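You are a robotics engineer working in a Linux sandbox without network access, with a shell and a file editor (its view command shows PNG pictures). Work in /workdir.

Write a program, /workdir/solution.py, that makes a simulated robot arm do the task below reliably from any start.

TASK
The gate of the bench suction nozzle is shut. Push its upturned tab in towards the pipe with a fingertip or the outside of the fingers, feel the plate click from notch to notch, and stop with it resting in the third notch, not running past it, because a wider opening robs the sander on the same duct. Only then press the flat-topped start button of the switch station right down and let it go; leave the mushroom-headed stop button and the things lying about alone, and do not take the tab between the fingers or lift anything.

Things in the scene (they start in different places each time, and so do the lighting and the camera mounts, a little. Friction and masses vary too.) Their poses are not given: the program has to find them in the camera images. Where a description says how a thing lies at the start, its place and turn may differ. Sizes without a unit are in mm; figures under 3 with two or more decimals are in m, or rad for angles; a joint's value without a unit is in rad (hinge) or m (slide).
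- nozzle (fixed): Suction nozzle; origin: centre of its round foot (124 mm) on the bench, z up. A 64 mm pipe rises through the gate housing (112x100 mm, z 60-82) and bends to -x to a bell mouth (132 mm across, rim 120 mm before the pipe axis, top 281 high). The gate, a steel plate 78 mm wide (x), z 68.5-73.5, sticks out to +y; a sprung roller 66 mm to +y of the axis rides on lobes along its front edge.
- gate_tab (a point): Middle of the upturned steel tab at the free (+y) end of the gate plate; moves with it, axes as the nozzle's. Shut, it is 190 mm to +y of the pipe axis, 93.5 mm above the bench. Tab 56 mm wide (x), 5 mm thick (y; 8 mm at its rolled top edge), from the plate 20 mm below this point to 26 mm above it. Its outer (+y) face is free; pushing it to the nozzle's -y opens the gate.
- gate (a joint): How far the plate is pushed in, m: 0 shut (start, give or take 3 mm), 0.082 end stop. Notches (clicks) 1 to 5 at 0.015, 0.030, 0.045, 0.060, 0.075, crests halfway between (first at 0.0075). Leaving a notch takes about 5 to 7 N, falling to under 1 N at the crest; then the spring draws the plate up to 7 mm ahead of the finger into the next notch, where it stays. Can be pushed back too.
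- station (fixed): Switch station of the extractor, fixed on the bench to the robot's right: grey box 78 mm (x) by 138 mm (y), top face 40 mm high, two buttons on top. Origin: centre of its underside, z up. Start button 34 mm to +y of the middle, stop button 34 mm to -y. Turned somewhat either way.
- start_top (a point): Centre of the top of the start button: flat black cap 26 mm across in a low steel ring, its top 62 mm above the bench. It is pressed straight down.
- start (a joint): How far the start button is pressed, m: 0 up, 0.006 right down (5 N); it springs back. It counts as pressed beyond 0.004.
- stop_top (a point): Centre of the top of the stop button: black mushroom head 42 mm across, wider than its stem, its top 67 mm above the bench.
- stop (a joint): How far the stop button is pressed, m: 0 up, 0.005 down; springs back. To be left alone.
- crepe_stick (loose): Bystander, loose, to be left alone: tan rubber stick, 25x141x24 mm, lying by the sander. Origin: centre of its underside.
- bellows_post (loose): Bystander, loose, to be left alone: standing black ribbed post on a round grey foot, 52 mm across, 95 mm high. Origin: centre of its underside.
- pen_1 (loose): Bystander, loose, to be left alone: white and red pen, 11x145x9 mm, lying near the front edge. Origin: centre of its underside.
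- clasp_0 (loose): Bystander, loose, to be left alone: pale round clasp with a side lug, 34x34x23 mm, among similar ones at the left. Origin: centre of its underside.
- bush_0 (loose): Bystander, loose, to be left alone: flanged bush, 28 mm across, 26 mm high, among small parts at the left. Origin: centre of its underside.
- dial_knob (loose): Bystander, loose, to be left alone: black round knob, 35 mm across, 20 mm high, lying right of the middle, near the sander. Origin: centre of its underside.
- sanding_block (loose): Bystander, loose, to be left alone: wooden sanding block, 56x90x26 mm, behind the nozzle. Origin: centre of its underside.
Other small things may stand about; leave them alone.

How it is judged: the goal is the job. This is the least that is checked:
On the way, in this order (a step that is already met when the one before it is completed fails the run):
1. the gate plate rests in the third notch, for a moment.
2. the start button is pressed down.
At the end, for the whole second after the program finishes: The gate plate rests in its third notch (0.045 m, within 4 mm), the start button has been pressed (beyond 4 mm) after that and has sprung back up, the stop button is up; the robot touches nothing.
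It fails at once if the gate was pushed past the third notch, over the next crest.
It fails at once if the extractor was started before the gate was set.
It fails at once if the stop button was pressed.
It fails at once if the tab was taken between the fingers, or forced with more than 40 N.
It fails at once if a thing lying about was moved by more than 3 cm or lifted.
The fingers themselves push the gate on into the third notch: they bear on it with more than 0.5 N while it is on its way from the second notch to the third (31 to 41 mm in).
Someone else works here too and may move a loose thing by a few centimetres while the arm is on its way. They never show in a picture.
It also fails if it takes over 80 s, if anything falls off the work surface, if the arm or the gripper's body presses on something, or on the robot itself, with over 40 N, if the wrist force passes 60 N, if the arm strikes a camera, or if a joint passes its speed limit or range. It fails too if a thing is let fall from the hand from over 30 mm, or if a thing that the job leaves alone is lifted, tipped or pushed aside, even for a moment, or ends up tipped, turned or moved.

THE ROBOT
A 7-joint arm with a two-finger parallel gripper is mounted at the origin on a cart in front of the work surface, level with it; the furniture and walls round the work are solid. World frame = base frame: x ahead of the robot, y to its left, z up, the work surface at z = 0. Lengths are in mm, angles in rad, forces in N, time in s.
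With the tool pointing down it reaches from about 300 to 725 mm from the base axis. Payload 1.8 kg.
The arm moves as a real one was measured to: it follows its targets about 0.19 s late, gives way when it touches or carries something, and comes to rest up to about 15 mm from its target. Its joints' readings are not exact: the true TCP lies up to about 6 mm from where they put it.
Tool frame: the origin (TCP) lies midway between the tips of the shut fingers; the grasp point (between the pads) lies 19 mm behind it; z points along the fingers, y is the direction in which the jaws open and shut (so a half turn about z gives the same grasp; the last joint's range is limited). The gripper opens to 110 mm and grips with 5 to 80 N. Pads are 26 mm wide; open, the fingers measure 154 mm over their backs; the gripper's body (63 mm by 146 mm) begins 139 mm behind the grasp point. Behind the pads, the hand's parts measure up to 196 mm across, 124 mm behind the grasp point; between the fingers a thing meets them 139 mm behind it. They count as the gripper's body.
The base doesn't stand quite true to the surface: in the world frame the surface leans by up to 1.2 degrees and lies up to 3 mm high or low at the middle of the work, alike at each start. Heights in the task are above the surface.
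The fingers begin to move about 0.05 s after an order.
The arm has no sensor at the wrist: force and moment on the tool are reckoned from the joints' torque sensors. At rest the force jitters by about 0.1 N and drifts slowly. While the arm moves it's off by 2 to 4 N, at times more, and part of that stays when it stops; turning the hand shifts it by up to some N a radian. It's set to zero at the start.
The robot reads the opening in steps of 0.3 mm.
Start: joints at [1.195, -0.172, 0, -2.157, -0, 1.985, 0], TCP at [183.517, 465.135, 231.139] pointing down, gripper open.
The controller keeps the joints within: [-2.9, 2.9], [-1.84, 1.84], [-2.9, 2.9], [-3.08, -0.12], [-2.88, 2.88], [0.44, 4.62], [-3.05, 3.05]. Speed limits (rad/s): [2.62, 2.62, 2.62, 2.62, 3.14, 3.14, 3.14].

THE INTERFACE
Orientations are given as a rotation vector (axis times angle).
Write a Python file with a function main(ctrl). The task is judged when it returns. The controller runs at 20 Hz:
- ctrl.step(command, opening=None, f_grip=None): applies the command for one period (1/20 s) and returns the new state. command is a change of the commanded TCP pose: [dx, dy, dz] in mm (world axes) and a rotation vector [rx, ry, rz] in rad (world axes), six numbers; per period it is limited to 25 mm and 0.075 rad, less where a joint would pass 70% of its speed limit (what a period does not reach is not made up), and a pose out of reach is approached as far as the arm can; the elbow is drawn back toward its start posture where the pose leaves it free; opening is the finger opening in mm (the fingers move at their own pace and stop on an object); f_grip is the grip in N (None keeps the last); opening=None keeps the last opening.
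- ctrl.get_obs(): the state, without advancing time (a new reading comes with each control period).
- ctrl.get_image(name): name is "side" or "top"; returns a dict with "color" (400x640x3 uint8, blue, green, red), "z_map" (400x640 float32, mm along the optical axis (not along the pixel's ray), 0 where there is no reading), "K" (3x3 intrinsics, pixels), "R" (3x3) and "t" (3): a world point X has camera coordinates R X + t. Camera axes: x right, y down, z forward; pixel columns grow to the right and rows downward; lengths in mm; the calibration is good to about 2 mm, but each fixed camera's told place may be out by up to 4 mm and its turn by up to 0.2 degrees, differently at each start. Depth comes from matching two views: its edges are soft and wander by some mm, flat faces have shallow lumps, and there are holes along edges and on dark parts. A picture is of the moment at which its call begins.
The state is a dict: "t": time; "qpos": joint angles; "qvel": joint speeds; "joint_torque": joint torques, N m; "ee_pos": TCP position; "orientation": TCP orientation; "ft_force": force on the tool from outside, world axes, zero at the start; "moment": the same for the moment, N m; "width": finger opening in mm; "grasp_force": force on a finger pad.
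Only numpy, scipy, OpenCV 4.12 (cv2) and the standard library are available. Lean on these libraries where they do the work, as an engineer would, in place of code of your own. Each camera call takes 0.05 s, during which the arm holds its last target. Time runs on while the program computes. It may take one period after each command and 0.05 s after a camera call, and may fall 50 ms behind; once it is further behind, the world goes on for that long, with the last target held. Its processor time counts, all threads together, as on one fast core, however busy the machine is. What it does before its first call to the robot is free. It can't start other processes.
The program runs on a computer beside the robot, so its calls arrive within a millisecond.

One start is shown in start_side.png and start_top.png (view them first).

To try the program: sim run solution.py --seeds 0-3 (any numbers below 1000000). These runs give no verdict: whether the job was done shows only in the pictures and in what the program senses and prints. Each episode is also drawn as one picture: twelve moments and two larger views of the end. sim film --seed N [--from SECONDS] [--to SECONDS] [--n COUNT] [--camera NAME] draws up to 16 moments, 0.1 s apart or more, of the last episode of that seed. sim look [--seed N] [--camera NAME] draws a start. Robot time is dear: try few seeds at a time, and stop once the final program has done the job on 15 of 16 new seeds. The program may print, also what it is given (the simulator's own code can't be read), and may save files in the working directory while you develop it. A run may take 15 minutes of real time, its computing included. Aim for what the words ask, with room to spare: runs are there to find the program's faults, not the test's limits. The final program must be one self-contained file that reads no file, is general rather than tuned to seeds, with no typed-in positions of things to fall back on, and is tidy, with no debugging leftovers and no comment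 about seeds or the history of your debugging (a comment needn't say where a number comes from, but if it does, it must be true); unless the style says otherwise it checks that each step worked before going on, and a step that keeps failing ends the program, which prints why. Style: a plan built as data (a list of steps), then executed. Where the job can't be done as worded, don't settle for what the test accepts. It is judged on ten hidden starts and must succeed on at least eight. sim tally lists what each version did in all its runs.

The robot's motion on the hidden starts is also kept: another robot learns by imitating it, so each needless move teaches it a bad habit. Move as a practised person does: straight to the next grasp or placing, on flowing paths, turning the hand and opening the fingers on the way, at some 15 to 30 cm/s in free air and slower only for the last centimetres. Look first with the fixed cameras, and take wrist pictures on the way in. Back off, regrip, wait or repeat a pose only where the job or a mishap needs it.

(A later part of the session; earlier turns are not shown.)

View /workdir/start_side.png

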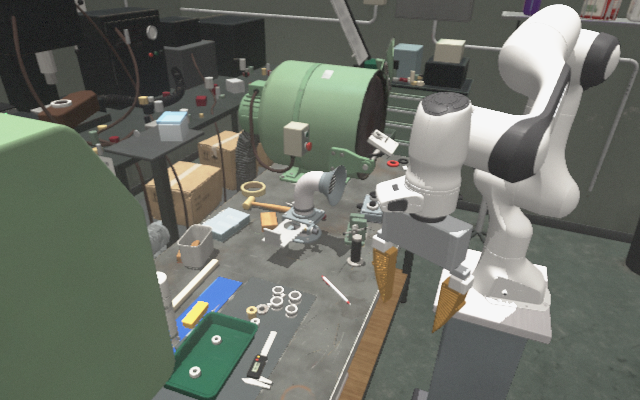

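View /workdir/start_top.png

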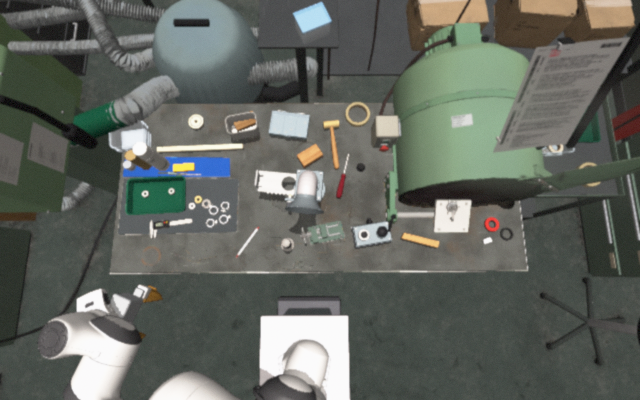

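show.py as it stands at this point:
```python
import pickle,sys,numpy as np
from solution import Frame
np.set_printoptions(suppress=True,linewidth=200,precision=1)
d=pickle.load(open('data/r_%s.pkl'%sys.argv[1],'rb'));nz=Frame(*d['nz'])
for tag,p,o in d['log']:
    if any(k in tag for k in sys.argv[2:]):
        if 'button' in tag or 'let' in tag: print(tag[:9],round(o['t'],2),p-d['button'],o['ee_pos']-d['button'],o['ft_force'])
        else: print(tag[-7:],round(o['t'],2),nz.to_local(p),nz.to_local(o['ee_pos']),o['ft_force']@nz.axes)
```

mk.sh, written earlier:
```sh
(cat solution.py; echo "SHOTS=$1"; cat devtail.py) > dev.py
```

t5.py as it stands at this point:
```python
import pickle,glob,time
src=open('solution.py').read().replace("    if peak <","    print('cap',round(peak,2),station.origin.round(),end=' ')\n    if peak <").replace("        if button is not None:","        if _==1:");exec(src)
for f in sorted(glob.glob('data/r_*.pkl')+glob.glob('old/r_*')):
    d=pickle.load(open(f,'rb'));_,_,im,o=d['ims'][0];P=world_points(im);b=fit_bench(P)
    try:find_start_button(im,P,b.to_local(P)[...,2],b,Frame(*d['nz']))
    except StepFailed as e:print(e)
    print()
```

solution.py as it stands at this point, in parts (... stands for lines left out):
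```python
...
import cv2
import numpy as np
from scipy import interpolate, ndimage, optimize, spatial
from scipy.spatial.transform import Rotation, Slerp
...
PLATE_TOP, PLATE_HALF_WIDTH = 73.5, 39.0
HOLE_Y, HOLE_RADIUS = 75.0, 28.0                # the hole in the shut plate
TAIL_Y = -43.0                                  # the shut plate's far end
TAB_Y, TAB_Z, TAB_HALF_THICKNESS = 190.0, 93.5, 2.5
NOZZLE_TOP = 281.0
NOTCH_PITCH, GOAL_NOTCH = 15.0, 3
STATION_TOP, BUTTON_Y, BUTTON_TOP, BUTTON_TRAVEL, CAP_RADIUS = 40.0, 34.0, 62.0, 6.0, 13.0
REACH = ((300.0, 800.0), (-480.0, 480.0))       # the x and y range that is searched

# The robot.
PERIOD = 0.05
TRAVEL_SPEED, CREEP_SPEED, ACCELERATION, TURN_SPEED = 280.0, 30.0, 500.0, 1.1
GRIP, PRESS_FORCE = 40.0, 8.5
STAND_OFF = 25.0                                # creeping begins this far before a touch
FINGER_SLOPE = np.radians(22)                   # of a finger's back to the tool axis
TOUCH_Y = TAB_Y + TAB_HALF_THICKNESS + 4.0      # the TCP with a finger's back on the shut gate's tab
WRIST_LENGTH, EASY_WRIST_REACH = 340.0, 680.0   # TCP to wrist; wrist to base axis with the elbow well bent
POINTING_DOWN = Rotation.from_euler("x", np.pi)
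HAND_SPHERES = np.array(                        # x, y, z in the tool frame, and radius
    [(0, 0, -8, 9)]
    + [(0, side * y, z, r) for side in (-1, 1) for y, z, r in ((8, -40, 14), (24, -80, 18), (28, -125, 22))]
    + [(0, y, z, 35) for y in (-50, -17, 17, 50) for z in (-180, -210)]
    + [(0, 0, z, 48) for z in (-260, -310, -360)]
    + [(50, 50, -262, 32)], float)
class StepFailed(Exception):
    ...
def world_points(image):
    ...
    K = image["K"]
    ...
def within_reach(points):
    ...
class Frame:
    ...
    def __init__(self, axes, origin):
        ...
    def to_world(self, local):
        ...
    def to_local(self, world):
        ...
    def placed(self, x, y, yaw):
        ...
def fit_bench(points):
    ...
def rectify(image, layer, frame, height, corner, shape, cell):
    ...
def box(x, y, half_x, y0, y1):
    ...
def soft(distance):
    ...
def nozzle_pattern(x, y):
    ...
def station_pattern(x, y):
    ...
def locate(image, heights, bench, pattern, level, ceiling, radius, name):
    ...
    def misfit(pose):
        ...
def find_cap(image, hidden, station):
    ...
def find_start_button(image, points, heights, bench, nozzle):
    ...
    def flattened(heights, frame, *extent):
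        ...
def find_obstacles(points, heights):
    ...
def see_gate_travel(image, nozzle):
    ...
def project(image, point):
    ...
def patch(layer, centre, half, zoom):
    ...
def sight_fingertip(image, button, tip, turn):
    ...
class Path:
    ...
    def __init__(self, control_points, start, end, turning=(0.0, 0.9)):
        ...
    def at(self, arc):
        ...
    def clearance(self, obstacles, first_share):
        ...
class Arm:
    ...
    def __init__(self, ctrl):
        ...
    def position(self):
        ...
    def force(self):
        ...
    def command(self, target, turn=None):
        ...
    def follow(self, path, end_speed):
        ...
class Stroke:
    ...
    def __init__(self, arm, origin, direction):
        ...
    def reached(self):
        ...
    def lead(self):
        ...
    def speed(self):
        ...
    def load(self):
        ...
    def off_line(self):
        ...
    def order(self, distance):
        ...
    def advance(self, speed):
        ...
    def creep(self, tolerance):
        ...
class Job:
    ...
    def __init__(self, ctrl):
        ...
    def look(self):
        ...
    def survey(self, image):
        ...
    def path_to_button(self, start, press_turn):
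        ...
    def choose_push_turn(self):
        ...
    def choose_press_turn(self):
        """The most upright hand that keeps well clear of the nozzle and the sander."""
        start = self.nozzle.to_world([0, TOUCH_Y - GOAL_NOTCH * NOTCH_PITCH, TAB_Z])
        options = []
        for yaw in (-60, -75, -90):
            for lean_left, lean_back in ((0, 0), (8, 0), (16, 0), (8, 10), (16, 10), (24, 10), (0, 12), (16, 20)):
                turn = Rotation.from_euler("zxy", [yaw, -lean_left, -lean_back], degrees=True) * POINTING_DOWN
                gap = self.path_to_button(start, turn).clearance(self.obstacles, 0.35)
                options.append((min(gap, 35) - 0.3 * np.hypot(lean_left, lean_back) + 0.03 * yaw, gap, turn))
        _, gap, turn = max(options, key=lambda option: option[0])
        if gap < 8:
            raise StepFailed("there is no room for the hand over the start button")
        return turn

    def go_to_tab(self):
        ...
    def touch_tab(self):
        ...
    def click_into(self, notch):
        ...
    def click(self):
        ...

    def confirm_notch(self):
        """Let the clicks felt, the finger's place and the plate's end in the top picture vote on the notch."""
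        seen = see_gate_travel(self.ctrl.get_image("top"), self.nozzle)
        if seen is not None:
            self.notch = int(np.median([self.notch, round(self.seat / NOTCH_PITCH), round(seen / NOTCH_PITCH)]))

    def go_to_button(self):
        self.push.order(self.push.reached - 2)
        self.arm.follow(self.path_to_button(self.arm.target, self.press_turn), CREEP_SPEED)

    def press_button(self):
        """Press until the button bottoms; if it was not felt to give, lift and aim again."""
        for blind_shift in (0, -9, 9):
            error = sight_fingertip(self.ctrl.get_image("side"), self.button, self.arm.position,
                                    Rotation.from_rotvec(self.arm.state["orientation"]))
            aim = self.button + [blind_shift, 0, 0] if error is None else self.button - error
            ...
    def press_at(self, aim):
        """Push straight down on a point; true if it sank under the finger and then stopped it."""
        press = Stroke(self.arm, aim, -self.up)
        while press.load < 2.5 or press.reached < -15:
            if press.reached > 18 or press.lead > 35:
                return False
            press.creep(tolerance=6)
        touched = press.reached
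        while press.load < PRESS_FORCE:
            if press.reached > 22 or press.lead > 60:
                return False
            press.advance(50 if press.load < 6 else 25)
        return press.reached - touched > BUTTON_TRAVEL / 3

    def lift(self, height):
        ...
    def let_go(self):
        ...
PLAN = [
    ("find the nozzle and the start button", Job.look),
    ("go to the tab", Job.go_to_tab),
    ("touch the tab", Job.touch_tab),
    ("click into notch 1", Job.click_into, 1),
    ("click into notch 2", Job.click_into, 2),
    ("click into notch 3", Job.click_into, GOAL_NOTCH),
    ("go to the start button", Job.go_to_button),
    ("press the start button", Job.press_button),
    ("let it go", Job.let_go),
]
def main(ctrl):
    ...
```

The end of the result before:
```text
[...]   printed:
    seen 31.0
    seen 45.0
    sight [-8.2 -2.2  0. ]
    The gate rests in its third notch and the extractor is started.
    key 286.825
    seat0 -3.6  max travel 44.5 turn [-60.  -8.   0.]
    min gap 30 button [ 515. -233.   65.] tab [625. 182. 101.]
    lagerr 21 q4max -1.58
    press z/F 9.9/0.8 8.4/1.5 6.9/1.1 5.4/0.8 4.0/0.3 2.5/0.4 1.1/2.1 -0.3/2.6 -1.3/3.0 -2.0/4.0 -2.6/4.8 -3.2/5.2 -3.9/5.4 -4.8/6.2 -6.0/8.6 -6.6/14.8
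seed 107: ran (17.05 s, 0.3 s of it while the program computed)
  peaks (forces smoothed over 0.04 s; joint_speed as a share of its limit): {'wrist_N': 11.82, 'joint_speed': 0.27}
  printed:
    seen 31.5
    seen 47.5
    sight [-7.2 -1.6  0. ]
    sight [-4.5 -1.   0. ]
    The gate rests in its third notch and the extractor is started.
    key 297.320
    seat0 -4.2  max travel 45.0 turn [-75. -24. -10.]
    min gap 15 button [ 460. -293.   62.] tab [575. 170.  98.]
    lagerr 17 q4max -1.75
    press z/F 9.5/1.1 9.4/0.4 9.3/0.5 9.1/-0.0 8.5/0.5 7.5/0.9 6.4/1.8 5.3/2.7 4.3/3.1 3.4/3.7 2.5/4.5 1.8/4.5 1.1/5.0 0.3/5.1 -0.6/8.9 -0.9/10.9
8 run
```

```bash
cd /workdir; python3 show.py 297.320 press let; ls pics; python3 - <<'E'
import pickle,glob,cv2,numpy as np
from solution import *
r=[]
for f in sorted(glob.glob('data/r_*')):
    d=pickle.load(open(f,'rb'))
    for tag,n,im,o in d['ims']:
        if tag=='pressed': r.append(patch(im['color'],project(im,d['button'])[0],20,8))
d=pickle.load(open('data/r_297.320.pkl','rb'))
q=[patch(im['color'],project(im,d['button'])[0],20,8) for tag,n,im,o in d['ims'] if 'notch' not in tag][:4]
cv2.imwrite('o.png',np.vstack([np.hstack(r[:4]),np.hstack(r[4:]),np.hstack(q)]))
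E
```

View /workdir/o.png

```text
press the 10.2 [ 1.9 -0.5 23.5] [-8.1  3.2 27.9] [-1.8  3.8 -0.7]
press the 10.25 [ 3.8 -0.7 22. ] [-7.8  3.1 26.1] [-2.   3.9 -0.5]
press the 10.3 [ 5.6 -0.9 20.5] [-7.2  3.  25. ] [-2.6  3.8 -0.5]
press the 10.35 [ 7.3 -1.1 19. ] [-6.2  2.9 24.3] [-3.2  4.3 -0.4]
press the 10.4 [ 8.9 -1.3 17.5] [-4.9  2.8 23.9] [-2.6  3.8 -0.4]
press the 10.45 [10.4 -1.5 16. ] [-3.3  2.6 23.4] [-3.3  3.6 -0.8]
press the 10.5 [11.7 -1.6 14.5] [-1.6  2.4 22.8] [-2.8  3.5 -0.5]
press the 10.55 [12.7 -1.7 13. ] [ 0.   2.2 22. ] [-3.2  3.1 -0.8]
press the 10.6 [13.6 -1.8 11.5] [ 1.6  2.  20.9] [-3.3  3.4 -0.3]
press the 10.65 [14.3 -1.8 10. ] [ 3.   1.8 19.6] [-2.4  3.9 -0.4]
press the 10.7 [14.8 -1.8  8.5] [ 4.3  1.6 18.1] [-1.5  3.4  0.9]
press the 10.75 [15.1 -1.8  7. ] [ 5.4  1.5 16.5] [-1.9  3.7  1. ]
press the 10.8 [15.3 -1.8  5.5] [ 6.3  1.3 14.8] [-1.9  4.1  0.5]
press the 10.85 [15.5 -1.8  4. ] [ 7.   1.1 13. ] [-1.7  4.4  0.9]
press the 10.9 [15.5 -1.7  2.5] [ 7.6  1.  11.3] [-2.4  3.6  1.1]
press the 10.95 [15.4 -1.7  1. ] [7.9 0.9 9.6] [-2.   3.2  0.9]
press the 11.0 [15.4 -1.6 -0.5] [8.2 0.8 7.9] [-1.4  3.8 -0. ]
press the 11.05 [15.2 -1.5 -2. ] [8.3 0.6 6.4] [-2.1  4.5  0.7]
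press the 11.1 [15.1 -1.3 -3.5] [8.5 0.5 5.3] [-2.3  5.   1.7]
press the 11.15 [15.  -1.2 -5. ] [8.6 0.4 4.4] [-2.1  5.   2.3]
press the 11.2 [14.8 -1.  -6.5] [8.7 0.3 3.7] [-2.6  5.7  2.5]
press the 11.25 [14.6 -0.9 -8. ] [8.7 0.3 3.2] [-2.6  5.6  2.3]
press the 11.3 [14.4 -0.7 -9.5] [8.8 0.3 2.6] [-2.8  5.3  2. ]
press the 11.35 [ 14.2  -0.5 -11. ] [8.8 0.2 2. ] [-3.   5.6  2.4]
press the 11.4 [ 14.   -0.3 -12.5] [8.9 0.2 1.3] [-2.8  5.6  3. ]
press the 11.45 [ 13.8  -0.2 -14. ] [8.9 0.2 0.5] [-3.4  5.7  4. ]
press the 11.5 [ 13.8  -0.1 -16.5] [ 8.9  0.2 -0.3] [-3.7  5.8  6.3]
press the 11.55 [ 13.8  -0.1 -19. ] [ 9.1  0.1 -0.6] [-5.1  7.   9.7]
press the 11.6 [9.1 0.1 1.4] [ 9.3 -0.1 -0.5] [-4.5  6.4  9.2]
press the 11.65 [9.1 0.1 2.6] [ 9.5 -0.2 -0.5] [-4.9  7.   8.2]
press the 11.7 [9.  0.2 5.1] [ 9.8 -0.4  0.3] [-2.7  5.4  4.8]
press the 11.75 [8.9 0.6 8.8] [10.3 -0.8  1.6] [-2.4  5.8  4.6]
press the 11.8 [ 8.5  1.5 13.7] [10.9 -1.2  3.3] [-2.9  6.   3.1]
press the 11.85 [ 7.9  3.1 19.7] [11.6 -1.5  5.2] [-2.9  3.6  1.5]
press the 11.9 [ 7.2  4.8 24.4] [12.5 -1.6  7.3] [-2.6  2.5 -0.2]
press the 11.95 [ 6.6  6.3 28.4] [13.8 -1.2  9.9] [-1.6  3.8 -0.7]
press the 12.0 [ 6.1  7.7 31.6] [15.  -0.5 12.9] [-2.5  3.8 -0.9]
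press the 12.05 [ 5.7  8.8 34.1] [15.9  0.3 16.4] [-2.8  4.6  0.3]
press the 12.1 [ 5.3  9.6 35.9] [16.7  1.3 20.3] [-2.7  3.1 -0.6]
press the 12.15 [ 5.1 10.1 37.1] [17.3  2.4 24.3] [-2.2  4.2  0. ]
press the 12.2 [ 5.  10.5 37.8] [17.7  3.6 28. ] [-1.5  4.6 -1.1]
press the 12.25 [ 4.9 10.7 38.3] [17.9  4.8 31.2] [-2.7  4.6 -0.5]
press the 12.3 [ 4.8 10.8 38.7] [17.7  5.9 33.8] [-3.   4.  -0.6]
press the 12.35 [ 4.8 10.8 38.7] [17.4  6.8 35.8] [-3.   4.3  0.2]
press the 12.4 [ 4.8 10.8 38.7] [17.   7.5 37. ] [-2.9  4.1 -0.6]
press the 12.45 [ 4.8 10.8 38.7] [16.4  8.  37.7] [-2.7  3.1 -0.2]
press the 12.55 [ 3.4 10.  37.2] [15.4  8.4 37.9] [-2.4  3.1 -0.4]
press the 12.6 [ 2.1  9.  35.7] [14.8  8.3 37.6] [-2.3  3.3 -0.1]
press the 12.65 [ 0.9  8.1 34.2] [14.1  8.1 37.1] [-2.4  3.4  0.1]
press the 12.7 [-0.3  7.2 32.6] [12.9  7.8 36.3] [-1.7  3.2  0.1]
press the 12.75 [-1.3  6.4 31.1] [11.2  7.3 35.3] [-1.2  3.   0.1]
press the 12.8 [-2.1  5.6 29.6] [ 9.2  6.7 34.1] [-1.4  2.7 -0.2]
press the 12.85 [-2.7  4.9 28.1] [ 7.1  6.  32.8] [-0.1  2.7 -1. ]
press the 12.9 [-3.   4.3 26.6] [ 4.9  5.3 31.5] [-0.3  3.8 -1.3]
press the 12.95 [-3.   3.7 25.1] [ 2.7  4.7 30.2] [-1.6  3.9 -0.6]
press the 13.0 [-2.8  3.3 23.6] [ 0.8  4.1 29.1] [-2.2  4.5 -0.7]
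press the 13.05 [-2.4  2.9 22.1] [-0.8  3.5 28.2] [-2.4  4.6  0.5]
press the 13.1 [-1.8  2.6 20.6] [-2.1  2.9 27.6] [-2.1  4.3  0.5]
press the 13.15 [-1.   2.3 19.1] [-3.1  2.3 27. ] [-3.1  4.7  0.6]
press the 13.2 [-0.1  2.1 17.6] [-3.7  1.8 26.4] [-2.5  4.7  0.6]
press the 13.25 [ 0.9  2.  16.1] [-3.9  1.4 25.6] [-2.4  5.1  0.4]
press the 13.3 [ 1.9  2.  14.6] [-3.9  1.4 24.6] [-2.2  4.8  0.6]
press the 13.35 [ 2.9  1.9 13.1] [-3.8  1.5 23.3] [-2.4  4.5  1. ]
press the 13.4 [ 3.9  1.8 11.6] [-3.8  1.8 21.7] [-2.1  4.6  1.3]
press the 13.45 [ 4.9  1.7 10.1] [-3.7  2.2 19.9] [-1.9  4.4  1.3]
press the 13.5 [5.9 1.6 8.6] [-3.6  2.8 18.1] [-2.9  4.5  1.2]
press the 13.55 [6.9 1.3 7.1] [-3.5  3.2 16.2] [-2.8  4.4  1.3]
press the 13.6 [7.8 1.1 7.1] [-3.1  3.6 14.5] [-3.   4.2  1.1]
press the 13.65 [8.7 0.7 7.1] [-2.6  3.8 12.9] [-2.5  3.3  1.3]
press the 13.7 [9.6 0.4 7.1] [-1.9  3.8 11.5] [-2.3  3.4  0.7]
press the 13.75 [10.3  0.   7.1] [-1.1  3.7 10.5] [-2.2  3.4  1.1]
press the 13.8 [11.  -0.3  7.1] [-0.1  3.5  9.8] [-1.6  3.8  1. ]
press the 13.85 [11.6 -0.6  5.6] [0.9 3.1 9.5] [-1.6  3.5  1.1]
press the 13.9 [12.  -0.9  4.1] [2.  2.6 9.4] [-0.7  3.2  0.4]
press the 13.95 [12.3 -1.   2.5] [3.  2.1 9.3] [-0.8  3.2  0.5]
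press the 14.0 [12.4 -1.2  1. ] [3.8 1.5 9.1] [-1.1  3.5 -0. ]
press the 14.05 [12.5 -1.2 -0.5] [4.5 1.1 8.5] [-0.7  3.3  0.5]
press the 14.1 [12.5 -1.2 -2. ] [5.  0.7 7.5] [-1.4  3.3  0.9]
press the 14.15 [12.5 -1.2 -3.5] [5.2 0.5 6.4] [-2.3  4.6  1.8]
press the 14.2 [12.4 -1.1 -5. ] [5.4 0.3 5.3] [-2.8  5.1  2.7]
press the 14.25 [12.3 -1.  -6.5] [5.5 0.3 4.3] [-3.5  5.   3.1]
press the 14.3 [12.1 -0.9 -8. ] [5.5 0.3 3.4] [-4.   5.2  3.7]
press the 14.35 [12.  -0.8 -9.4] [5.5 0.3 2.5] [-3.9  5.2  4.5]
press the 14.4 [ 12.   -0.8 -11.9] [5.5 0.3 1.8] [-4.4  5.1  4.5]
press the 14.45 [ 12.   -0.8 -14.4] [5.5 0.3 1.1] [-4.6  5.3  5. ]
press the 14.5 [ 12.   -0.8 -16.9] [5.5 0.3 0.3] [-4.7  5.9  5.1]
press the 14.55 [ 12.   -0.7 -19.4] [ 5.6  0.3 -0.6] [-5.6  7.9  8.9]
press the 14.6 [ 12.   -0.7 -20.7] [ 5.8  0.1 -0.9] [-6.3  8.9 10.9]
let it go 14.7 [5.8 0.1 1.1] [ 6.3 -0.3 -0.7] [-5.7  8.7 10.4]
let it go 14.75 [5.8 0.1 2.4] [ 6.4 -0.3 -0.8] [-6.   9.3 10.3]
let it go 14.8 [5.7 0.2 4.9] [ 6.8 -0.6  0.3] [-3.   6.7  4.8]
let it go 14.85 [5.6 0.5 8.6] [ 7.2 -1.   1.8] [-2.9  7.6  3.3]
let it go 14.9 [ 5.3  1.2 13.5] [ 7.7 -1.5  3.6] [-3.4  7.1  2.8]
let it go 14.95 [ 4.8  2.6 19.6] [ 8.3 -1.8  5.5] [-4.   5.7  1.6]
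let it go 15.0 [ 4.   4.5 25.8] [ 9.1 -1.9  7.6] [-3.2  5.4 -0.9]
let it go 15.05 [ 3.3  6.3 31. ] [10.2 -1.5 10.1] [-1.7  4.2 -1.4]
let it go 15.1 [ 2.6  8.1 35.4] [11.7 -0.8 13.2] [-1.8  4.6 -1. ]
let it go 15.15 [ 2.   9.6 39. ] [12.8 -0.  17.1] [-1.8  4.7 -0.5]
let it go 15.2 [ 1.5 10.8 41.8] [13.6  0.8 21.6] [-0.7  4.3 -0.9]
let it go 15.25 [ 1.2 11.8 44. ] [14.1  1.8 26.4] [-1.4  3.6 -1.3]
let it go 15.3 [ 0.9 12.5 45.6] [14.4  2.8 31.2] [-0.8  4.1 -0.7]
let it go 15.35 [ 0.7 13.  46.6] [14.3  3.9 35.6] [-1.6  4.5 -1.4]
let it go 15.4 [ 0.6 13.2 47.1] [13.9  5.  39.4] [-2.2  3.6 -0.9]
let it go 15.45 [ 0.5 13.4 47.6] [13.4  6.  42.5] [-2.9  3.1 -1.8]
let it go 15.5 [ 0.5 13.5 47.8] [12.7  6.9 44.7] [-2.5  4.5 -1.9]
let it go 15.55 [ 0.5 13.5 47.8] [12.1  7.7 46.2] [-2.8  4.2 -1.3]
let it go 15.6 [ 0.5 13.5 47.8] [11.4  8.4 47.1] [-1.7  4.2 -1.4]
let it go 15.65 [ 0.5 13.5 47.8] [10.9  8.9 47.4] [-1.6  3.8 -1.4]
film_14_4.png
film_14_5.png
film_14_6.png
film_14_7.png
film_14_8.png
film_14_9.png
film_15_6.png
film_18_10.png
film_18_11.png
film_18_12.png
film_26_100.png
film_26_101.png
film_26_102.png
film_26_103.png
film_26_104.png
film_26_105.png
film_26_106.png
film_26_107.png
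film_5_0.png
film_8_1.png
film_8_2.png
film_8_3.png
part_0_10.png
```

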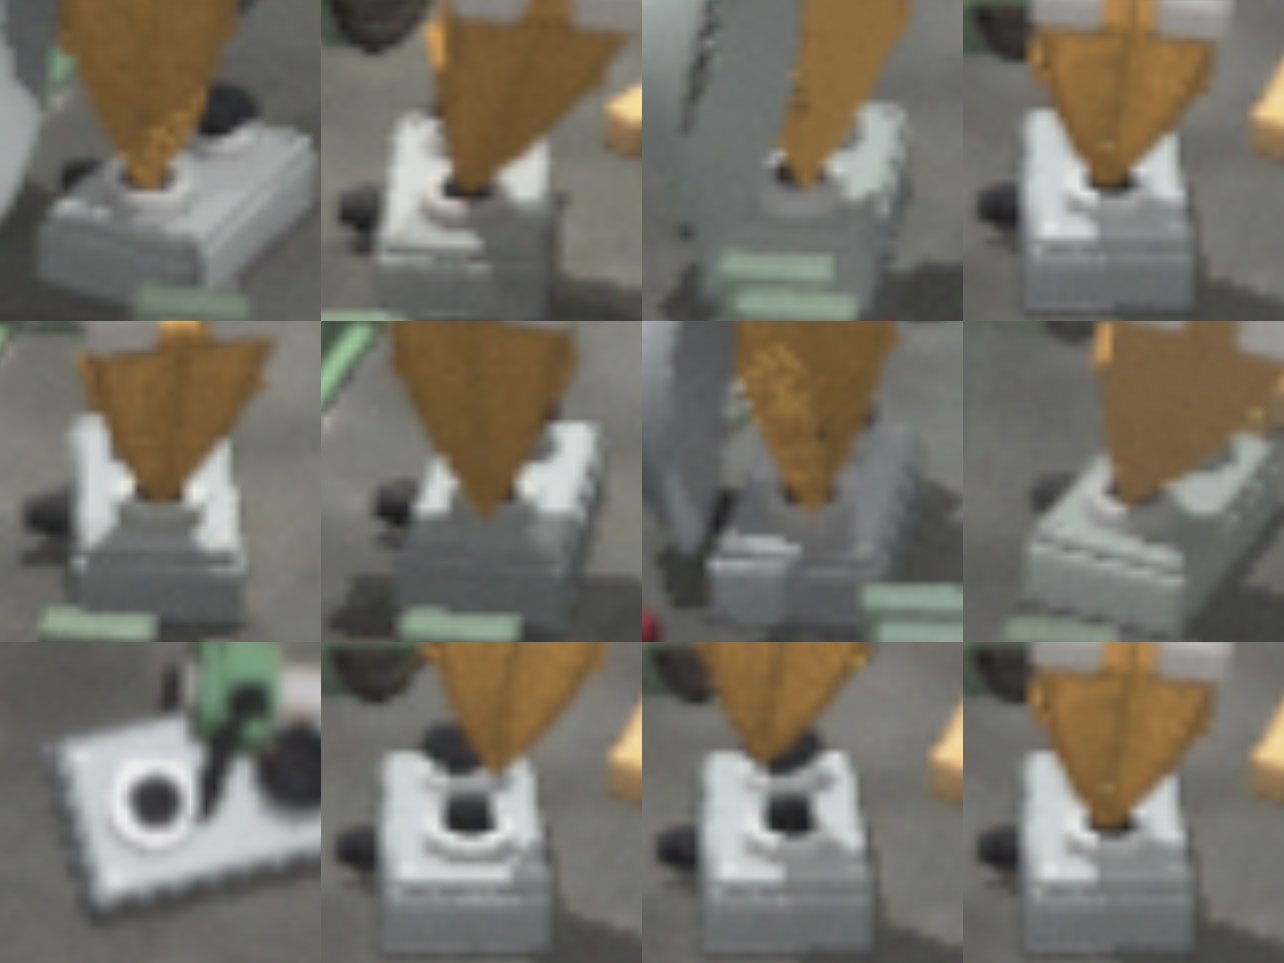

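```bash
cd /workdir; python3 - <<'E'
s=open('solution.py').read()
def rep(a,b):
    global s
    assert s.count(a)==1,a
    s=s.replace(a,b)
rep('''        while press.load < 2.5 or press.reached < -15:
''','''        last_free = press.reached
        while press.load < 2.5 or press.reached < -15:
''')
rep('''            press.creep(tolerance=6)
        touched = press.reached
''','''            press.creep(tolerance=6)
            if press.speed > 0.8 * CREEP_SPEED and press.load < 1.5:
                last_free = press.reached
''')
rep("press.reached - touched > BUTTON_TRAVEL / 3","press.reached - last_free > 0.6 * BUTTON_TRAVEL")
rep("TAB_HALF_THICKNESS + 4.0 ","TAB_HALF_THICKNESS + 5.5 ")
rep('''    def go_to_button(self):
''','''    def go_to_button(self):
        """Swing over to the button, allowing for most of the gap between where the tab was seen and felt."""
        felt_beyond = np.clip(self.seat - GOAL_NOTCH * NOTCH_PITCH, -8, 8)
        self.button = self.button + 0.7 * felt_beyond * self.push.direction
''')
rep('''            for lean_left, lean_back in ((0, 0), (8, 0), (16, 0), (8, 10), (16, 10), (24, 10), (0, 12), (16, 20)):
''','''            for lean_left, lean_back in PRESS_LEANS:
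''')
rep('''POINTING_DOWN = ''','''PRESS_LEANS = ((0, 0), (8, 0), (16, 0), (24, 0), (0, 12), (8, 10), (16, 10), (24, 10), (30, 10),
               (16, 20), (24, 20))              # degrees to the left and towards the robot
POINTING_DOWN = ''')
open('solution.py','w').write(s)
E
cat > t6.py <<'E'
import pickle,glob,numpy as np
for f in sorted(glob.glob('data/r_*.pkl')+glob.glob('old/r_*')):
    d=pickle.load(open(f,'rb'));L=[o for t,_,o in d['log'] if 'press' in t]
    z=np.array([o['ee_pos'][2] for o in L])-d['button'][2];F=np.array([o['ft_force'][2] for o in L]);free=[F[0]];out=[];lf=z[0];done=False;touched=False
    for i in range(1,len(z)):
        v=(z[i-1]-z[i])/.05
        if not touched and v>18:free.append(F[i])
        load=F[i]-np.median(free[-10:])
        if not touched and v>24 and load<1.5:lf=z[i]
        if load>2.5 and z[i]<15:touched=True
        if load>8.5 and not done:out.append(round(lf-z[i],1));done=True
        if done and z[i]>30:done=touched=False;free=[F[i]]
    print(f,out)
E
python3 t6.py; awk 'length>120' solution.py
```

```text
data/r_286.825.pkl [np.float64(6.4)]
data/r_288.763.pkl [np.float64(7.3)]
data/r_295.885.pkl [np.float64(6.3)]
data/r_297.320.pkl [np.float64(7.1), np.float64(12.4)]
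data/r_301.526.pkl [np.float64(7.9)]
data/r_306.010.pkl [np.float64(7.0)]
data/r_306.737.pkl [np.float64(8.0)]
data/r_325.622.pkl [np.float64(7.8)]
old/r_298.326.pkl [np.float64(7.7)]
old/r_302.082.pkl [np.float64(8.8)]
old/r_305.091.pkl [np.float64(8.1)]
old/r_308.901.pkl [np.float64(7.8)]
```

```bash
cd /workdir; mv data/r_* old/; sh mk.sh 1; sim run dev.py --seeds 200-207 | grep -v drawn
```

```text
seed 200: ran (14.57 s, 0.33 s of it while the program computed)
  peaks (forces smoothed over 0.04 s; joint_speed as a share of its limit): {'wrist_N': 14.13, 'joint_speed': 0.33}
  printed:
    seen 29.5
    seen 45.0
    sight [-4.8 -1.4  0. ]
    The gate rests in its third notch and the extractor is started.
    key 316.107
    seat0 -4.8  max travel 43.6 turn [-75.  -8.   0.]
    min gap 34 button [ 503. -236.   63.] tab [650. 214.  99.]
    lagerr 20 q4max -1.66
    press z/F 12.1/-0.5 10.5/-0.3 9.0/0.4 7.4/0.8 5.9/-0.0 4.5/-0.3 3.0/-0.7 1.7/1.3 0.6/2.0 -0.2/2.0 -0.8/2.6 -1.4/3.3 -2.0/3.4 -2.7/3.7 -3.7/4.6 -4.9/10.4
seed 201: ran (14.18 s, 0.38 s of it while the program computed)
  peaks (forces smoothed over 0.04 s; joint_speed as a share of its limit): {'wrist_N': 14.0, 'joint_speed': 0.22}
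  printed:
    seen 29.5
    seen 45.5
    sight [-6.  -1.8  0. ]
    The gate rests in its third notch and the extractor is started.
    key 287.875
    seat0 1.8  max travel 44.1 turn [-60.   0.   0.]
    min gap 31 button [ 537. -211.   66.] tab [593. 171. 102.]
    lagerr 19 q4max -1.59
    press z/F 8.2/0.7 6.7/1.1 5.2/1.1 3.7/1.0 2.2/0.0 0.8/0.6 -0.6/1.9 -1.9/2.6 -2.8/3.2 -3.4/3.9 -3.9/4.1 -4.4/4.7 -5.1/5.2 -6.0/5.7 -7.1/6.7 -7.8/13.9
seed 202: ran (14.18 s, 0.53 s of it while the program computed)
  peaks (forces smoothed over 0.04 s; joint_speed as a share of its limit): {'wrist_N': 11.88, 'joint_speed': 0.34}
  printed:
    seen 30.5
    seen 46.0
    sight [-1.3 -0.3  0. ]
    The gate rests in its third notch and the extractor is started.
    key 322.079
    seat0 -0.4  max travel 44.9 turn [-60. -24. -20.]
    min gap 37 button [ 460. -281.   66.] tab [569. 154. 103.]
    lagerr 19 q4max -1.79
    press z/F 13.4/-0.0 11.8/-0.7 10.2/-0.6 8.6/-0.3 7.1/0.0 5.6/0.7 4.1/1.6 2.8/2.1 2.0/2.6 1.2/2.9 0.5/3.2 -0.3/3.1 -1.2/3.7 -2.4/4.5 -3.7/7.1 -4.5/13.3
seed 203: ran (15.11 s, 0.41 s of it while the program computed)
  peaks (forces smoothed over 0.04 s; joint_speed as a share of its limit): {'wrist_N': 13.52, 'joint_speed': 0.27}
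  printed:
    seen 34.0
    seen 47.0
    sight [-2.2 -0.6  0. ]
    The gate rests in its third notch and the extractor is started.
    key 291.333
    seat0 3.6  max travel 44.3 turn [-90.   0.   0.]
    min gap 34 button [ 531. -221.   59.] tab [609. 209.  97.]
    lagerr 18 q4max -1.62
    press z/F 15.5/-1.2 13.7/-1.3 12.1/-0.8 10.5/-0.9 9.0/-1.5 7.5/-1.5 6.0/-1.9 4.7/0.3 3.7/1.1 3.0/1.9 2.5/2.2 2.0/2.3 1.3/2.9 0.4/3.6 -0.9/4.4 -1.7/12.3
seed 204: ran (14.28 s, 0.23 s of it while the program computed)
  peaks (forces smoothed over 0.04 s; joint_speed as a share of its limit): {'wrist_N': 13.77, 'joint_speed': 0.32}
  printed:
    seen 29.5
    seen 45.5
    sight [ 1.3  0.3 -0. ]
    The gate rests in its third notch and the extractor is started.
    key 291.832
    seat0 -5.8  max travel 44.5 turn [-75. -16.   0.]
    min gap 36 button [ 507. -246.   60.] tab [668. 173.  97.]
    lagerr 20 q4max -1.66
    press z/F 16.2/0.3 14.6/0.9 12.9/0.8 11.3/-0.1 9.7/-0.7 8.2/0.4 6.7/0.7 5.3/2.3 4.3/2.6 3.5/3.7 2.8/3.7 2.1/3.9 1.3/4.1 0.3/4.0 -0.9/5.2 -2.0/11.8
seed 205: ran (14.96 s, 0.21 s of it while the program computed)
  peaks (forces smoothed over 0.04 s; joint_speed as a share of its limit): {'wrist_N': 13.28, 'joint_speed': 0.31}
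  printed:
    seen 30.5
    seen 47.5
    sight [-0.4 -0.1  0. ]
    The gate rests in its third notch and the extractor is started.
    key 298.089
    seat0 -0.9  max travel 43.8 turn [-90.  -8.   0.]
    min gap 35 button [ 464. -236.   64.] tab [639. 198. 100.]
    lagerr 20 q4max -1.67
    press z/F 11.1/0.7 9.6/1.0 8.1/1.9 6.6/1.6 5.1/1.4 3.6/1.3 2.1/2.4 1.0/3.3 0.1/2.9 -0.6/3.6 -1.3/3.9 -1.9/4.2 -2.6/3.9 -3.4/4.2 -4.3/4.3 -5.2/10.6
seed 206: ran (14.63 s, 0.28 s of it while the program computed)
  peaks (forces smoothed over 0.04 s; joint_speed as a share of its limit): {'wrist_N': 13.92, 'joint_speed': 0.27}
  printed:
    seen 31.5
    seen 46.5
    sight None
    The gate rests in its third notch and the extractor is started.
    key 306.852
    seat0 -3.4  max travel 44.5 turn [-90.  -8.   0.]
    min gap 34 button [ 511. -240.   60.] tab [592. 199.  95.]
    lagerr 18 q4max -1.65
    press z/F 14.3/1.1 12.7/1.0 11.1/1.0 9.5/0.2 8.0/0.6 6.5/0.1 5.0/1.6 3.9/2.2 3.1/3.1 2.4/3.9 1.8/4.1 1.2/4.4 0.5/5.6 -0.6/5.9 -1.8/8.8 -2.4/14.0
seed 207: ran (14.59 s, 0.39 s of it while the program computed)
  peaks (forces smoothed over 0.04 s; joint_speed as a share of its limit): {'wrist_N': 11.46, 'joint_speed': 0.3}
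  printed:
    seen 31.5
    seen 47.0
    sight [-7.4 -2.   0. ]
    The gate rests in its third notch and the extractor is started.
    key 288.131
    seat0 -1.7  max travel 44.3 turn [-75. -30. -10.]
    min gap 31 button [ 493. -269.   67.] tab [643. 152. 101.]
    lagerr 18 q4max -1.67
    press z/F 8.2/-1.1 6.6/-0.1 5.0/-0.6 3.5/-0.3 2.2/0.5 1.4/1.2 0.7/1.3 0.0/1.5 -0.5/1.4 -1.2/1.5 -1.8/1.9 -2.5/2.1 -3.3/2.5 -4.2/2.7 -5.1/6.1 -5.4/8.8
8 run
```

```bash
cd /workdir; sim run dev.py --seeds 208-213 | grep -v drawn; sim run solution.py --seeds 214-215; python3 - <<'E'
import pickle,glob,cv2,numpy as np
from solution import *
r=[]
for f in sorted(glob.glob('data/r_*')):
    d=pickle.load(open(f,'rb'));nz=Frame(*d['nz'])
    a=[im for t,n,im,o in d['ims'] if n=='top'];p=[im for t,n,im,o in d['ims'] if t=='pressed'][0]
    print(f,'gate at end',see_gate_travel(a[-1],nz),'end force',d['log'][-1][2]['ft_force'].round(1),'tip z',(d['log'][-1][2]['ee_pos']-d['button'])[2].round())
    c=project(a[0],np.array([540,100,40.]))[0]
    df=cv2.absdiff(cv2.GaussianBlur(a[0]['color'],(3,3),0),cv2.GaussianBlur(a[-1]['color'],(3,3),0))
    r.append(np.vstack([patch(a[0]['color'],c,68,2),patch(a[-1]['color'],c,68,2),patch(p['color'],project(p,d['button'])[0],17,8)]))
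cv2.imwrite('o.png',np.vstack([np.hstack(r[:7]),np.hstack(r[7:14])]))
E
sim tally
```

View /workdir/o.png

```text
seed 208: ran (14.46 s, 0.46 s of it while the program computed)
  peaks (forces smoothed over 0.04 s; joint_speed as a share of its limit): {'wrist_N': 14.25, 'joint_speed': 0.29}
  printed:
    seen 31.5
    seen 45.5
    sight [-4.6 -1.2  0. ]
    The gate rests in its third notch and the extractor is started.
    key 326.171
    seat0 -2.3  max travel 44.7 turn [-75.   0.   0.]
    min gap 29 button [ 486. -209.   61.] tab [606. 229.  98.]
    lagerr 21 q4max -1.66
    press z/F 15.2/1.7 13.6/1.9 11.9/1.6 10.3/1.9 8.8/1.8 7.3/1.7 5.8/1.3 4.4/1.2 3.0/3.7 1.9/4.4 1.1/4.6 0.5/5.6 -0.1/5.1 -0.9/5.4 -2.0/5.7 -3.2/11.8
seed 209: ran (14.52 s, 0.47 s of it while the program computed)
  peaks (forces smoothed over 0.04 s; joint_speed as a share of its limit): {'wrist_N': 15.56, 'joint_speed': 0.32}
  printed:
    seen 32.0
    seen 46.5
    sight [-5.1 -1.4  0. ]
    The gate rests in its third notch and the extractor is started.
    key 294.914
    seat0 -6.7  max travel 44.1 turn [-60. -30. -10.]
    min gap 38 button [ 490. -262.   59.] tab [669. 163.  94.]
    lagerr 17 q4max -1.63
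    press z/F 18.6/1.0 16.9/1.3 15.2/0.8 13.4/1.0 11.7/1.6 10.0/1.1 8.7/2.1 7.6/3.0 6.7/3.8 5.9/4.2 5.3/4.9 4.7/5.5 4.0/6.4 3.1/6.9 1.9/8.7 1.3/12.6
seed 210: ran (14.49 s, 0.49 s of it while the program computed)
  peaks (forces smoothed over 0.04 s; joint_speed as a share of its limit): {'wrist_N': 13.94, 'joint_speed': 0.31}
  printed:
    seen 30.5
    seen 47.5
    sight [-4.8 -1.3  0. ]
    The gate rests in its third notch and the extractor is started.
    key 292.941
    seat0 -9.4  max travel 43.7 turn [-75.   0.   0.]
    min gap 39 button [ 513. -208.   65.] tab [656. 180.  99.]
    lagerr 21 q4max -1.64
    press z/F 10.1/0.5 8.5/0.3 7.0/-0.4 5.5/-0.0 4.1/0.2 2.6/-0.2 1.2/-0.6 -0.2/1.1 -1.3/1.4 -2.0/2.3 -2.6/2.8 -3.1/2.8 -3.7/3.4 -4.4/3.7 -5.3/4.0 -6.5/9.8
seed 211: ran (14.6 s, 0.55 s of it while the program computed)
  peaks (forces smoothed over 0.04 s; joint_speed as a share of its limit): {'wrist_N': 14.26, 'joint_speed': 0.23}
  printed:
    seen 29.5
    seen 44.5
    sight [-4.6 -1.3  0. ]
    The gate rests in its third notch and the extractor is started.
    key 307.296
    seat0 -1.7  max travel 44.9 turn [-75.   0.   0.]
    min gap 32 button [ 510. -210.   62.] tab [624. 182.  98.]
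    lagerr 20 q4max -1.53
    press z/F 11.8/0.1 10.2/1.0 8.6/0.6 7.1/-0.1 5.7/0.2 4.2/0.0 2.8/0.2 1.5/0.7 0.6/1.5 -0.0/2.9 -0.6/2.9 -1.1/3.4 -1.7/3.5 -2.6/4.1 -3.9/6.7 -4.5/14.1
seed 212: ran (14.71 s, 0.21 s of it while the program computed)
  peaks (forces smoothed over 0.04 s; joint_speed as a share of its limit): {'wrist_N': 13.72, 'joint_speed': 0.24}
  printed:
    seen 30.0
    seen 45.5
    sight [-1.9 -0.5  0. ]
    The gate rests in its third notch and the extractor is started.
    key 290.773
    seat0 -0.9  max travel 44.8 turn [-90.   0.   0.]
    min gap 31 button [ 465. -218.   63.] tab [589. 217. 100.]
    lagerr 19 q4max -1.58
    press z/F 12.4/-0.3 10.8/-0.2 9.2/-0.8 7.7/-1.5 6.2/-1.2 4.7/-1.2 3.2/-0.3 1.7/0.5 0.6/1.1 -0.2/1.7 -0.8/2.0 -1.4/2.5 -2.0/3.5 -2.8/3.4 -3.8/3.9 -4.9/10.4
seed 213: ran (14.54 s, 0.14 s of it while the program computed)
  peaks (forces smoothed over 0.04 s; joint_speed as a share of its limit): {'wrist_N': 14.21, 'joint_speed': 0.33}
  printed:
    seen 31.5
    seen 43.5
    sight [-4.2 -1.2  0. ]
    The gate rests in its third notch and the extractor is started.
    key 310.240
    seat0 -1.2  max travel 44.6 turn [-75.   0.   0.]
    min gap 37 button [ 526. -208.   64.] tab [660. 232. 101.]
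    lagerr 19 q4max -1.69
    press z/F 10.2/0.1 8.6/-0.5 7.1/-0.6 5.7/-0.1 4.2/0.4 2.8/0.2 1.4/-0.6 0.1/1.4 -0.9/2.0 -1.6/2.7 -2.1/2.8 -2.6/3.2 -3.3/3.7 -4.2/4.3 -5.4/5.1 -6.2/12.8
6 run
seed 214: ran (14.09 s, 0.49 s of it while the program computed)
  peaks (forces smoothed over 0.04 s; joint_speed as a share of its limit): {'wrist_N': 13.28, 'joint_speed': 0.22}
  printed:
    The gate rests in its third notch and the extractor is started.
seed 215: ran (14.18 s, 0.33 s of it while the program computed)
  peaks (forces smoothed over 0.04 s; joint_speed as a share of its limit): {'wrist_N': 14.0, 'joint_speed': 0.28}
  printed:
    The gate rests in its third notch and the extractor is started.
seed 214 drawn, picture: /workdir/pics/film_42_214.png
seed 215 drawn, picture: /workdir/pics/film_42_215.png
2 run
data/r_287.875.pkl gate at end 44.5 end force [ 1.5 -1.5  0.7] tip z 42.0
data/r_288.131.pkl gate at end 47.5 end force [-4.2  1.5 -3.2] tip z 41.0
data/r_290.773.pkl gate at end 45.5 end force [-4.1 -4.  -0.8] tip z 44.0
data/r_291.333.pkl gate at end 47.0 end force [ 3.   4.3 -0.7] tip z 48.0
data/r_291.832.pkl gate at end None end force [ 0.1 -1.3  0.9] tip z 46.0
data/r_292.941.pkl gate at end 46.0 end force [-3.4 -3.3  0.5] tip z 43.0
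data/r_294.914.pkl gate at end 47.0 end force [ 4.5 -2.9  1.6] tip z 48.0
data/r_298.089.pkl gate at end 46.5 end force [-2.9  1.6  0.8] tip z 44.0
data/r_306.852.pkl gate at end 48.5 end force [1.2 0.2 0.9] tip z 47.0
data/r_307.296.pkl gate at end 45.5 end force [-2.5 -0.9 -0.5] tip z 45.0
data/r_310.240.pkl gate at end 48.0 end force [ 7.4 -2.4 -0.3] tip z 43.0
data/r_316.107.pkl gate at end 44.0 end force [-0.9 -1.1 -0.1] tip z 44.0
data/r_322.079.pkl gate at end 47.0 end force [ 2.  -1.3  0.4] tip z 34.0
data/r_326.171.pkl gate at end 46.0 end force [-0.4  3.7  1.8] tip z 46.0
version 1, grab.py: 4 runs, on seeds 0-3; peak wrist force 0 N, highest fall 0 mm, largest shift of a thing to be left alone 0 mm
version 2, dev1.py: 1 runs, on seeds 0; peak wrist force 6 N, highest fall 0 mm, largest shift of a thing to be left alone 0 mm
version 3, dev.py: 3 runs, on seeds 1-3; peak wrist force 17 N, highest fall 0 mm, largest shift of a thing to be left alone 0 mm
version 4, dev.py: 6 runs, on seeds 4-9; peak wrist force 15 N, highest fall 0 mm, largest shift of a thing to be left alone 0 mm
version 5, dev.py: 4 runs, on seeds 6,10-12; peak wrist force 15 N, highest fall 0 mm, largest shift of a thing to be left alone 0 mm
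version 6, dev.py: 8 runs, on seeds 100-107; peak wrist force 15 N, highest fall 0 mm, largest shift of a thing to be left alone 0 mm
version 7, dev.py: 14 runs, on seeds 200-213; peak wrist force 16 N, highest fall 0 mm, largest shift of a thing to be left alone 0 mm
version 8, solution.py as it stands: 2 runs, on seeds 214-215; peak wrist force 14 N, highest fall 0 mm, largest shift of a thing to be left alone 0 mm
```

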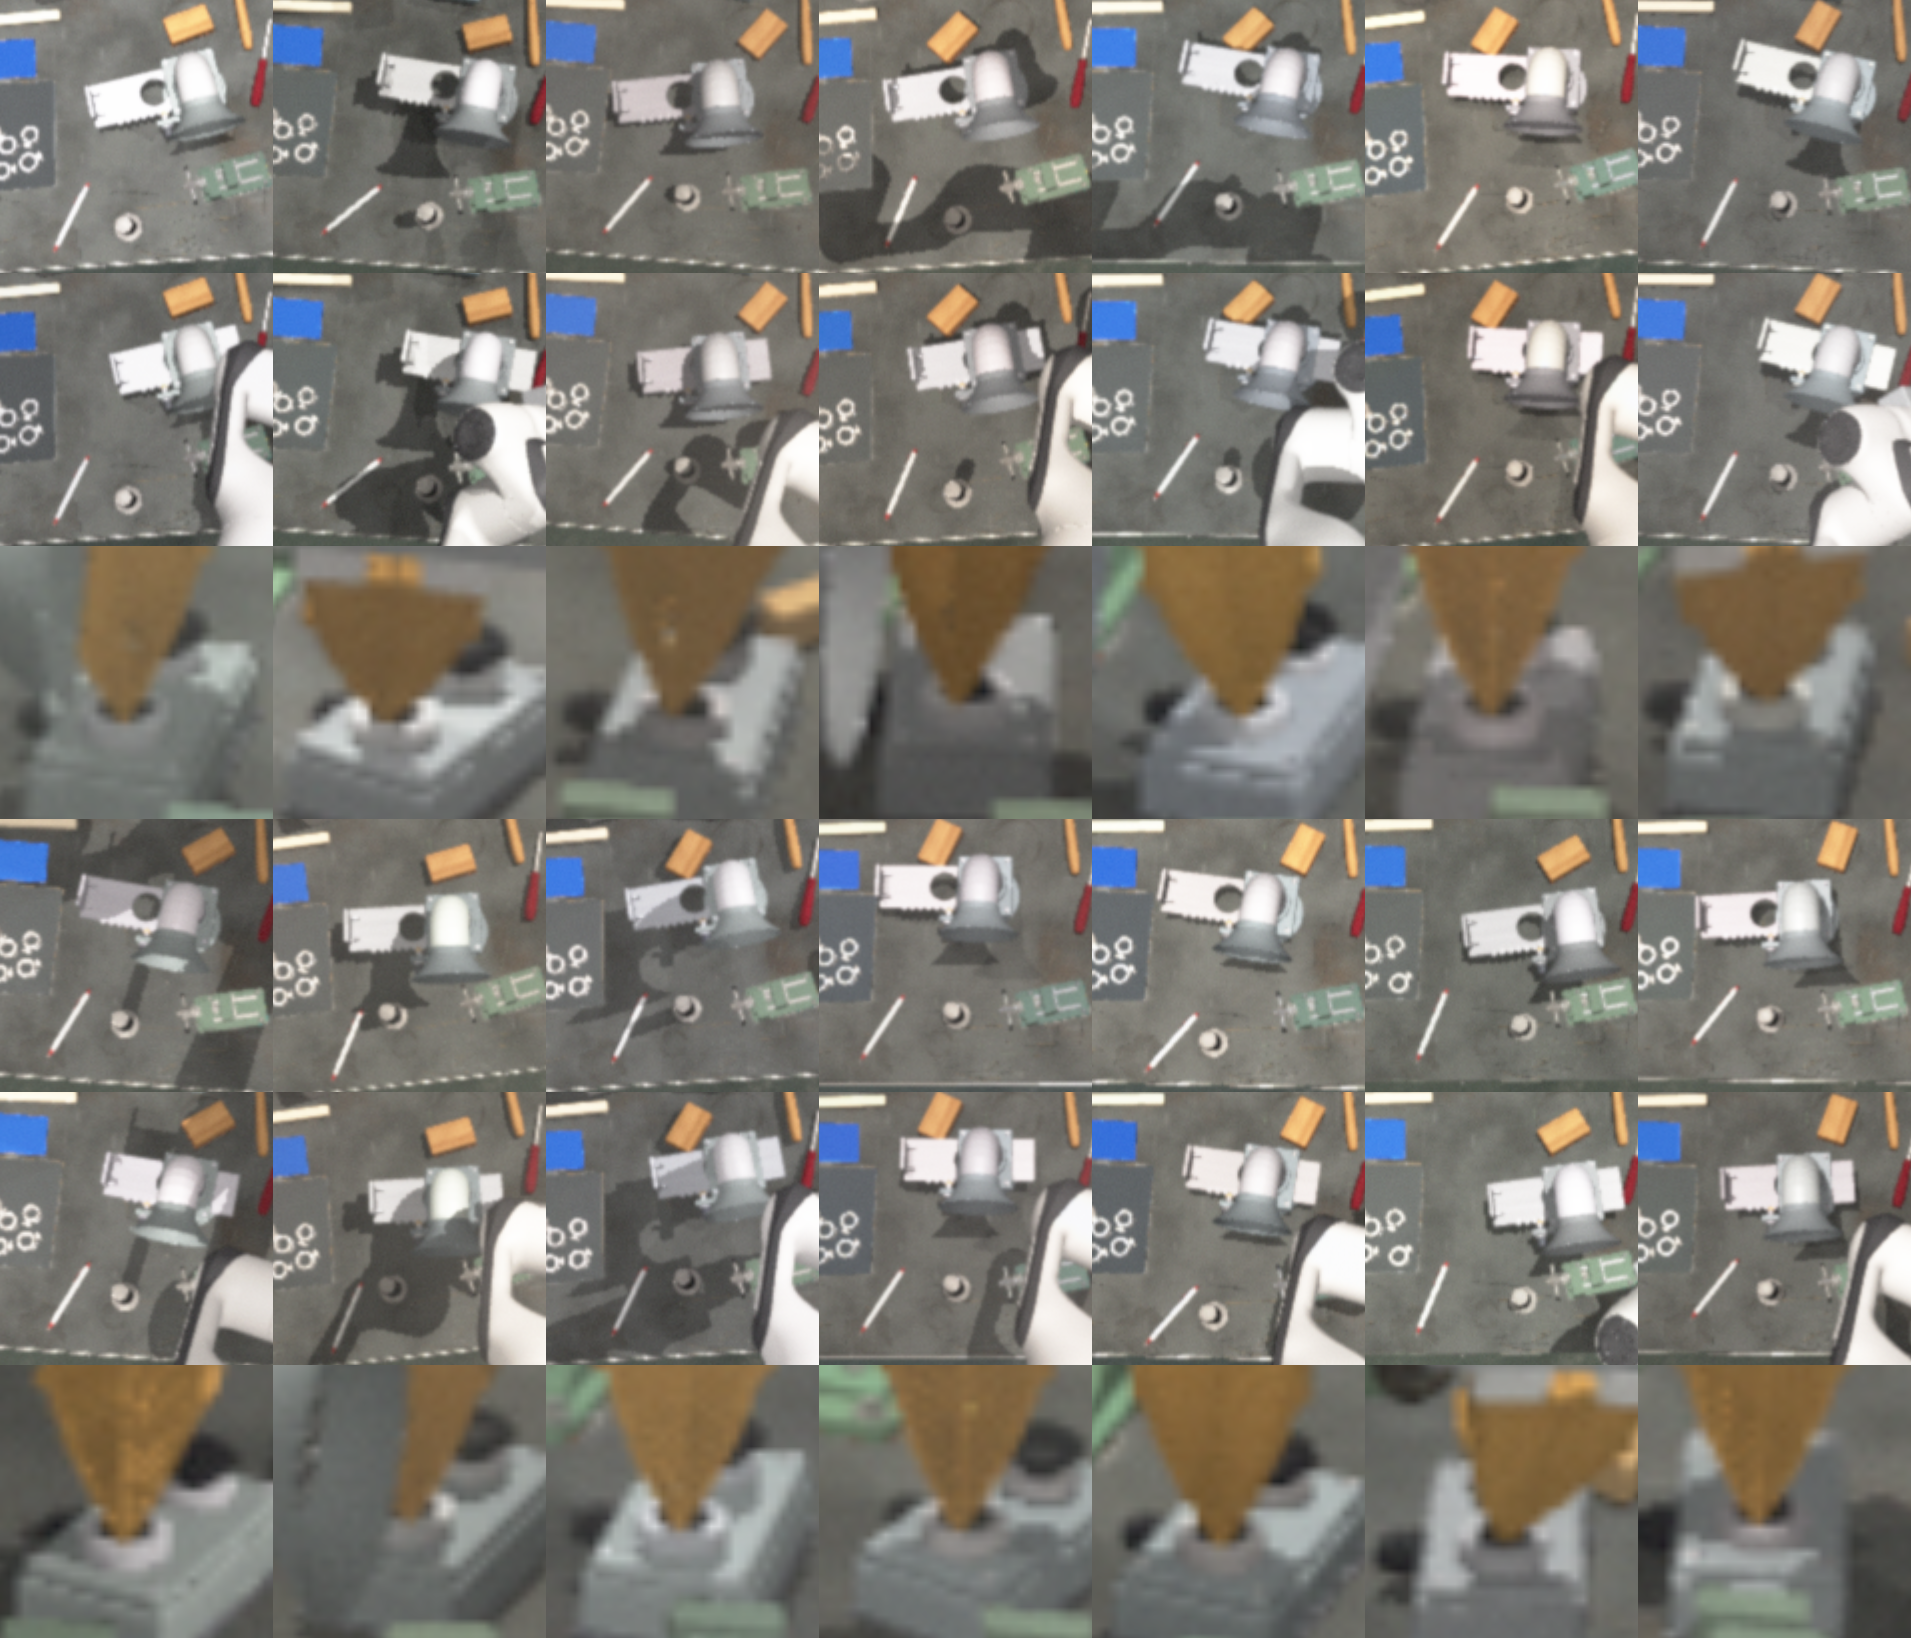

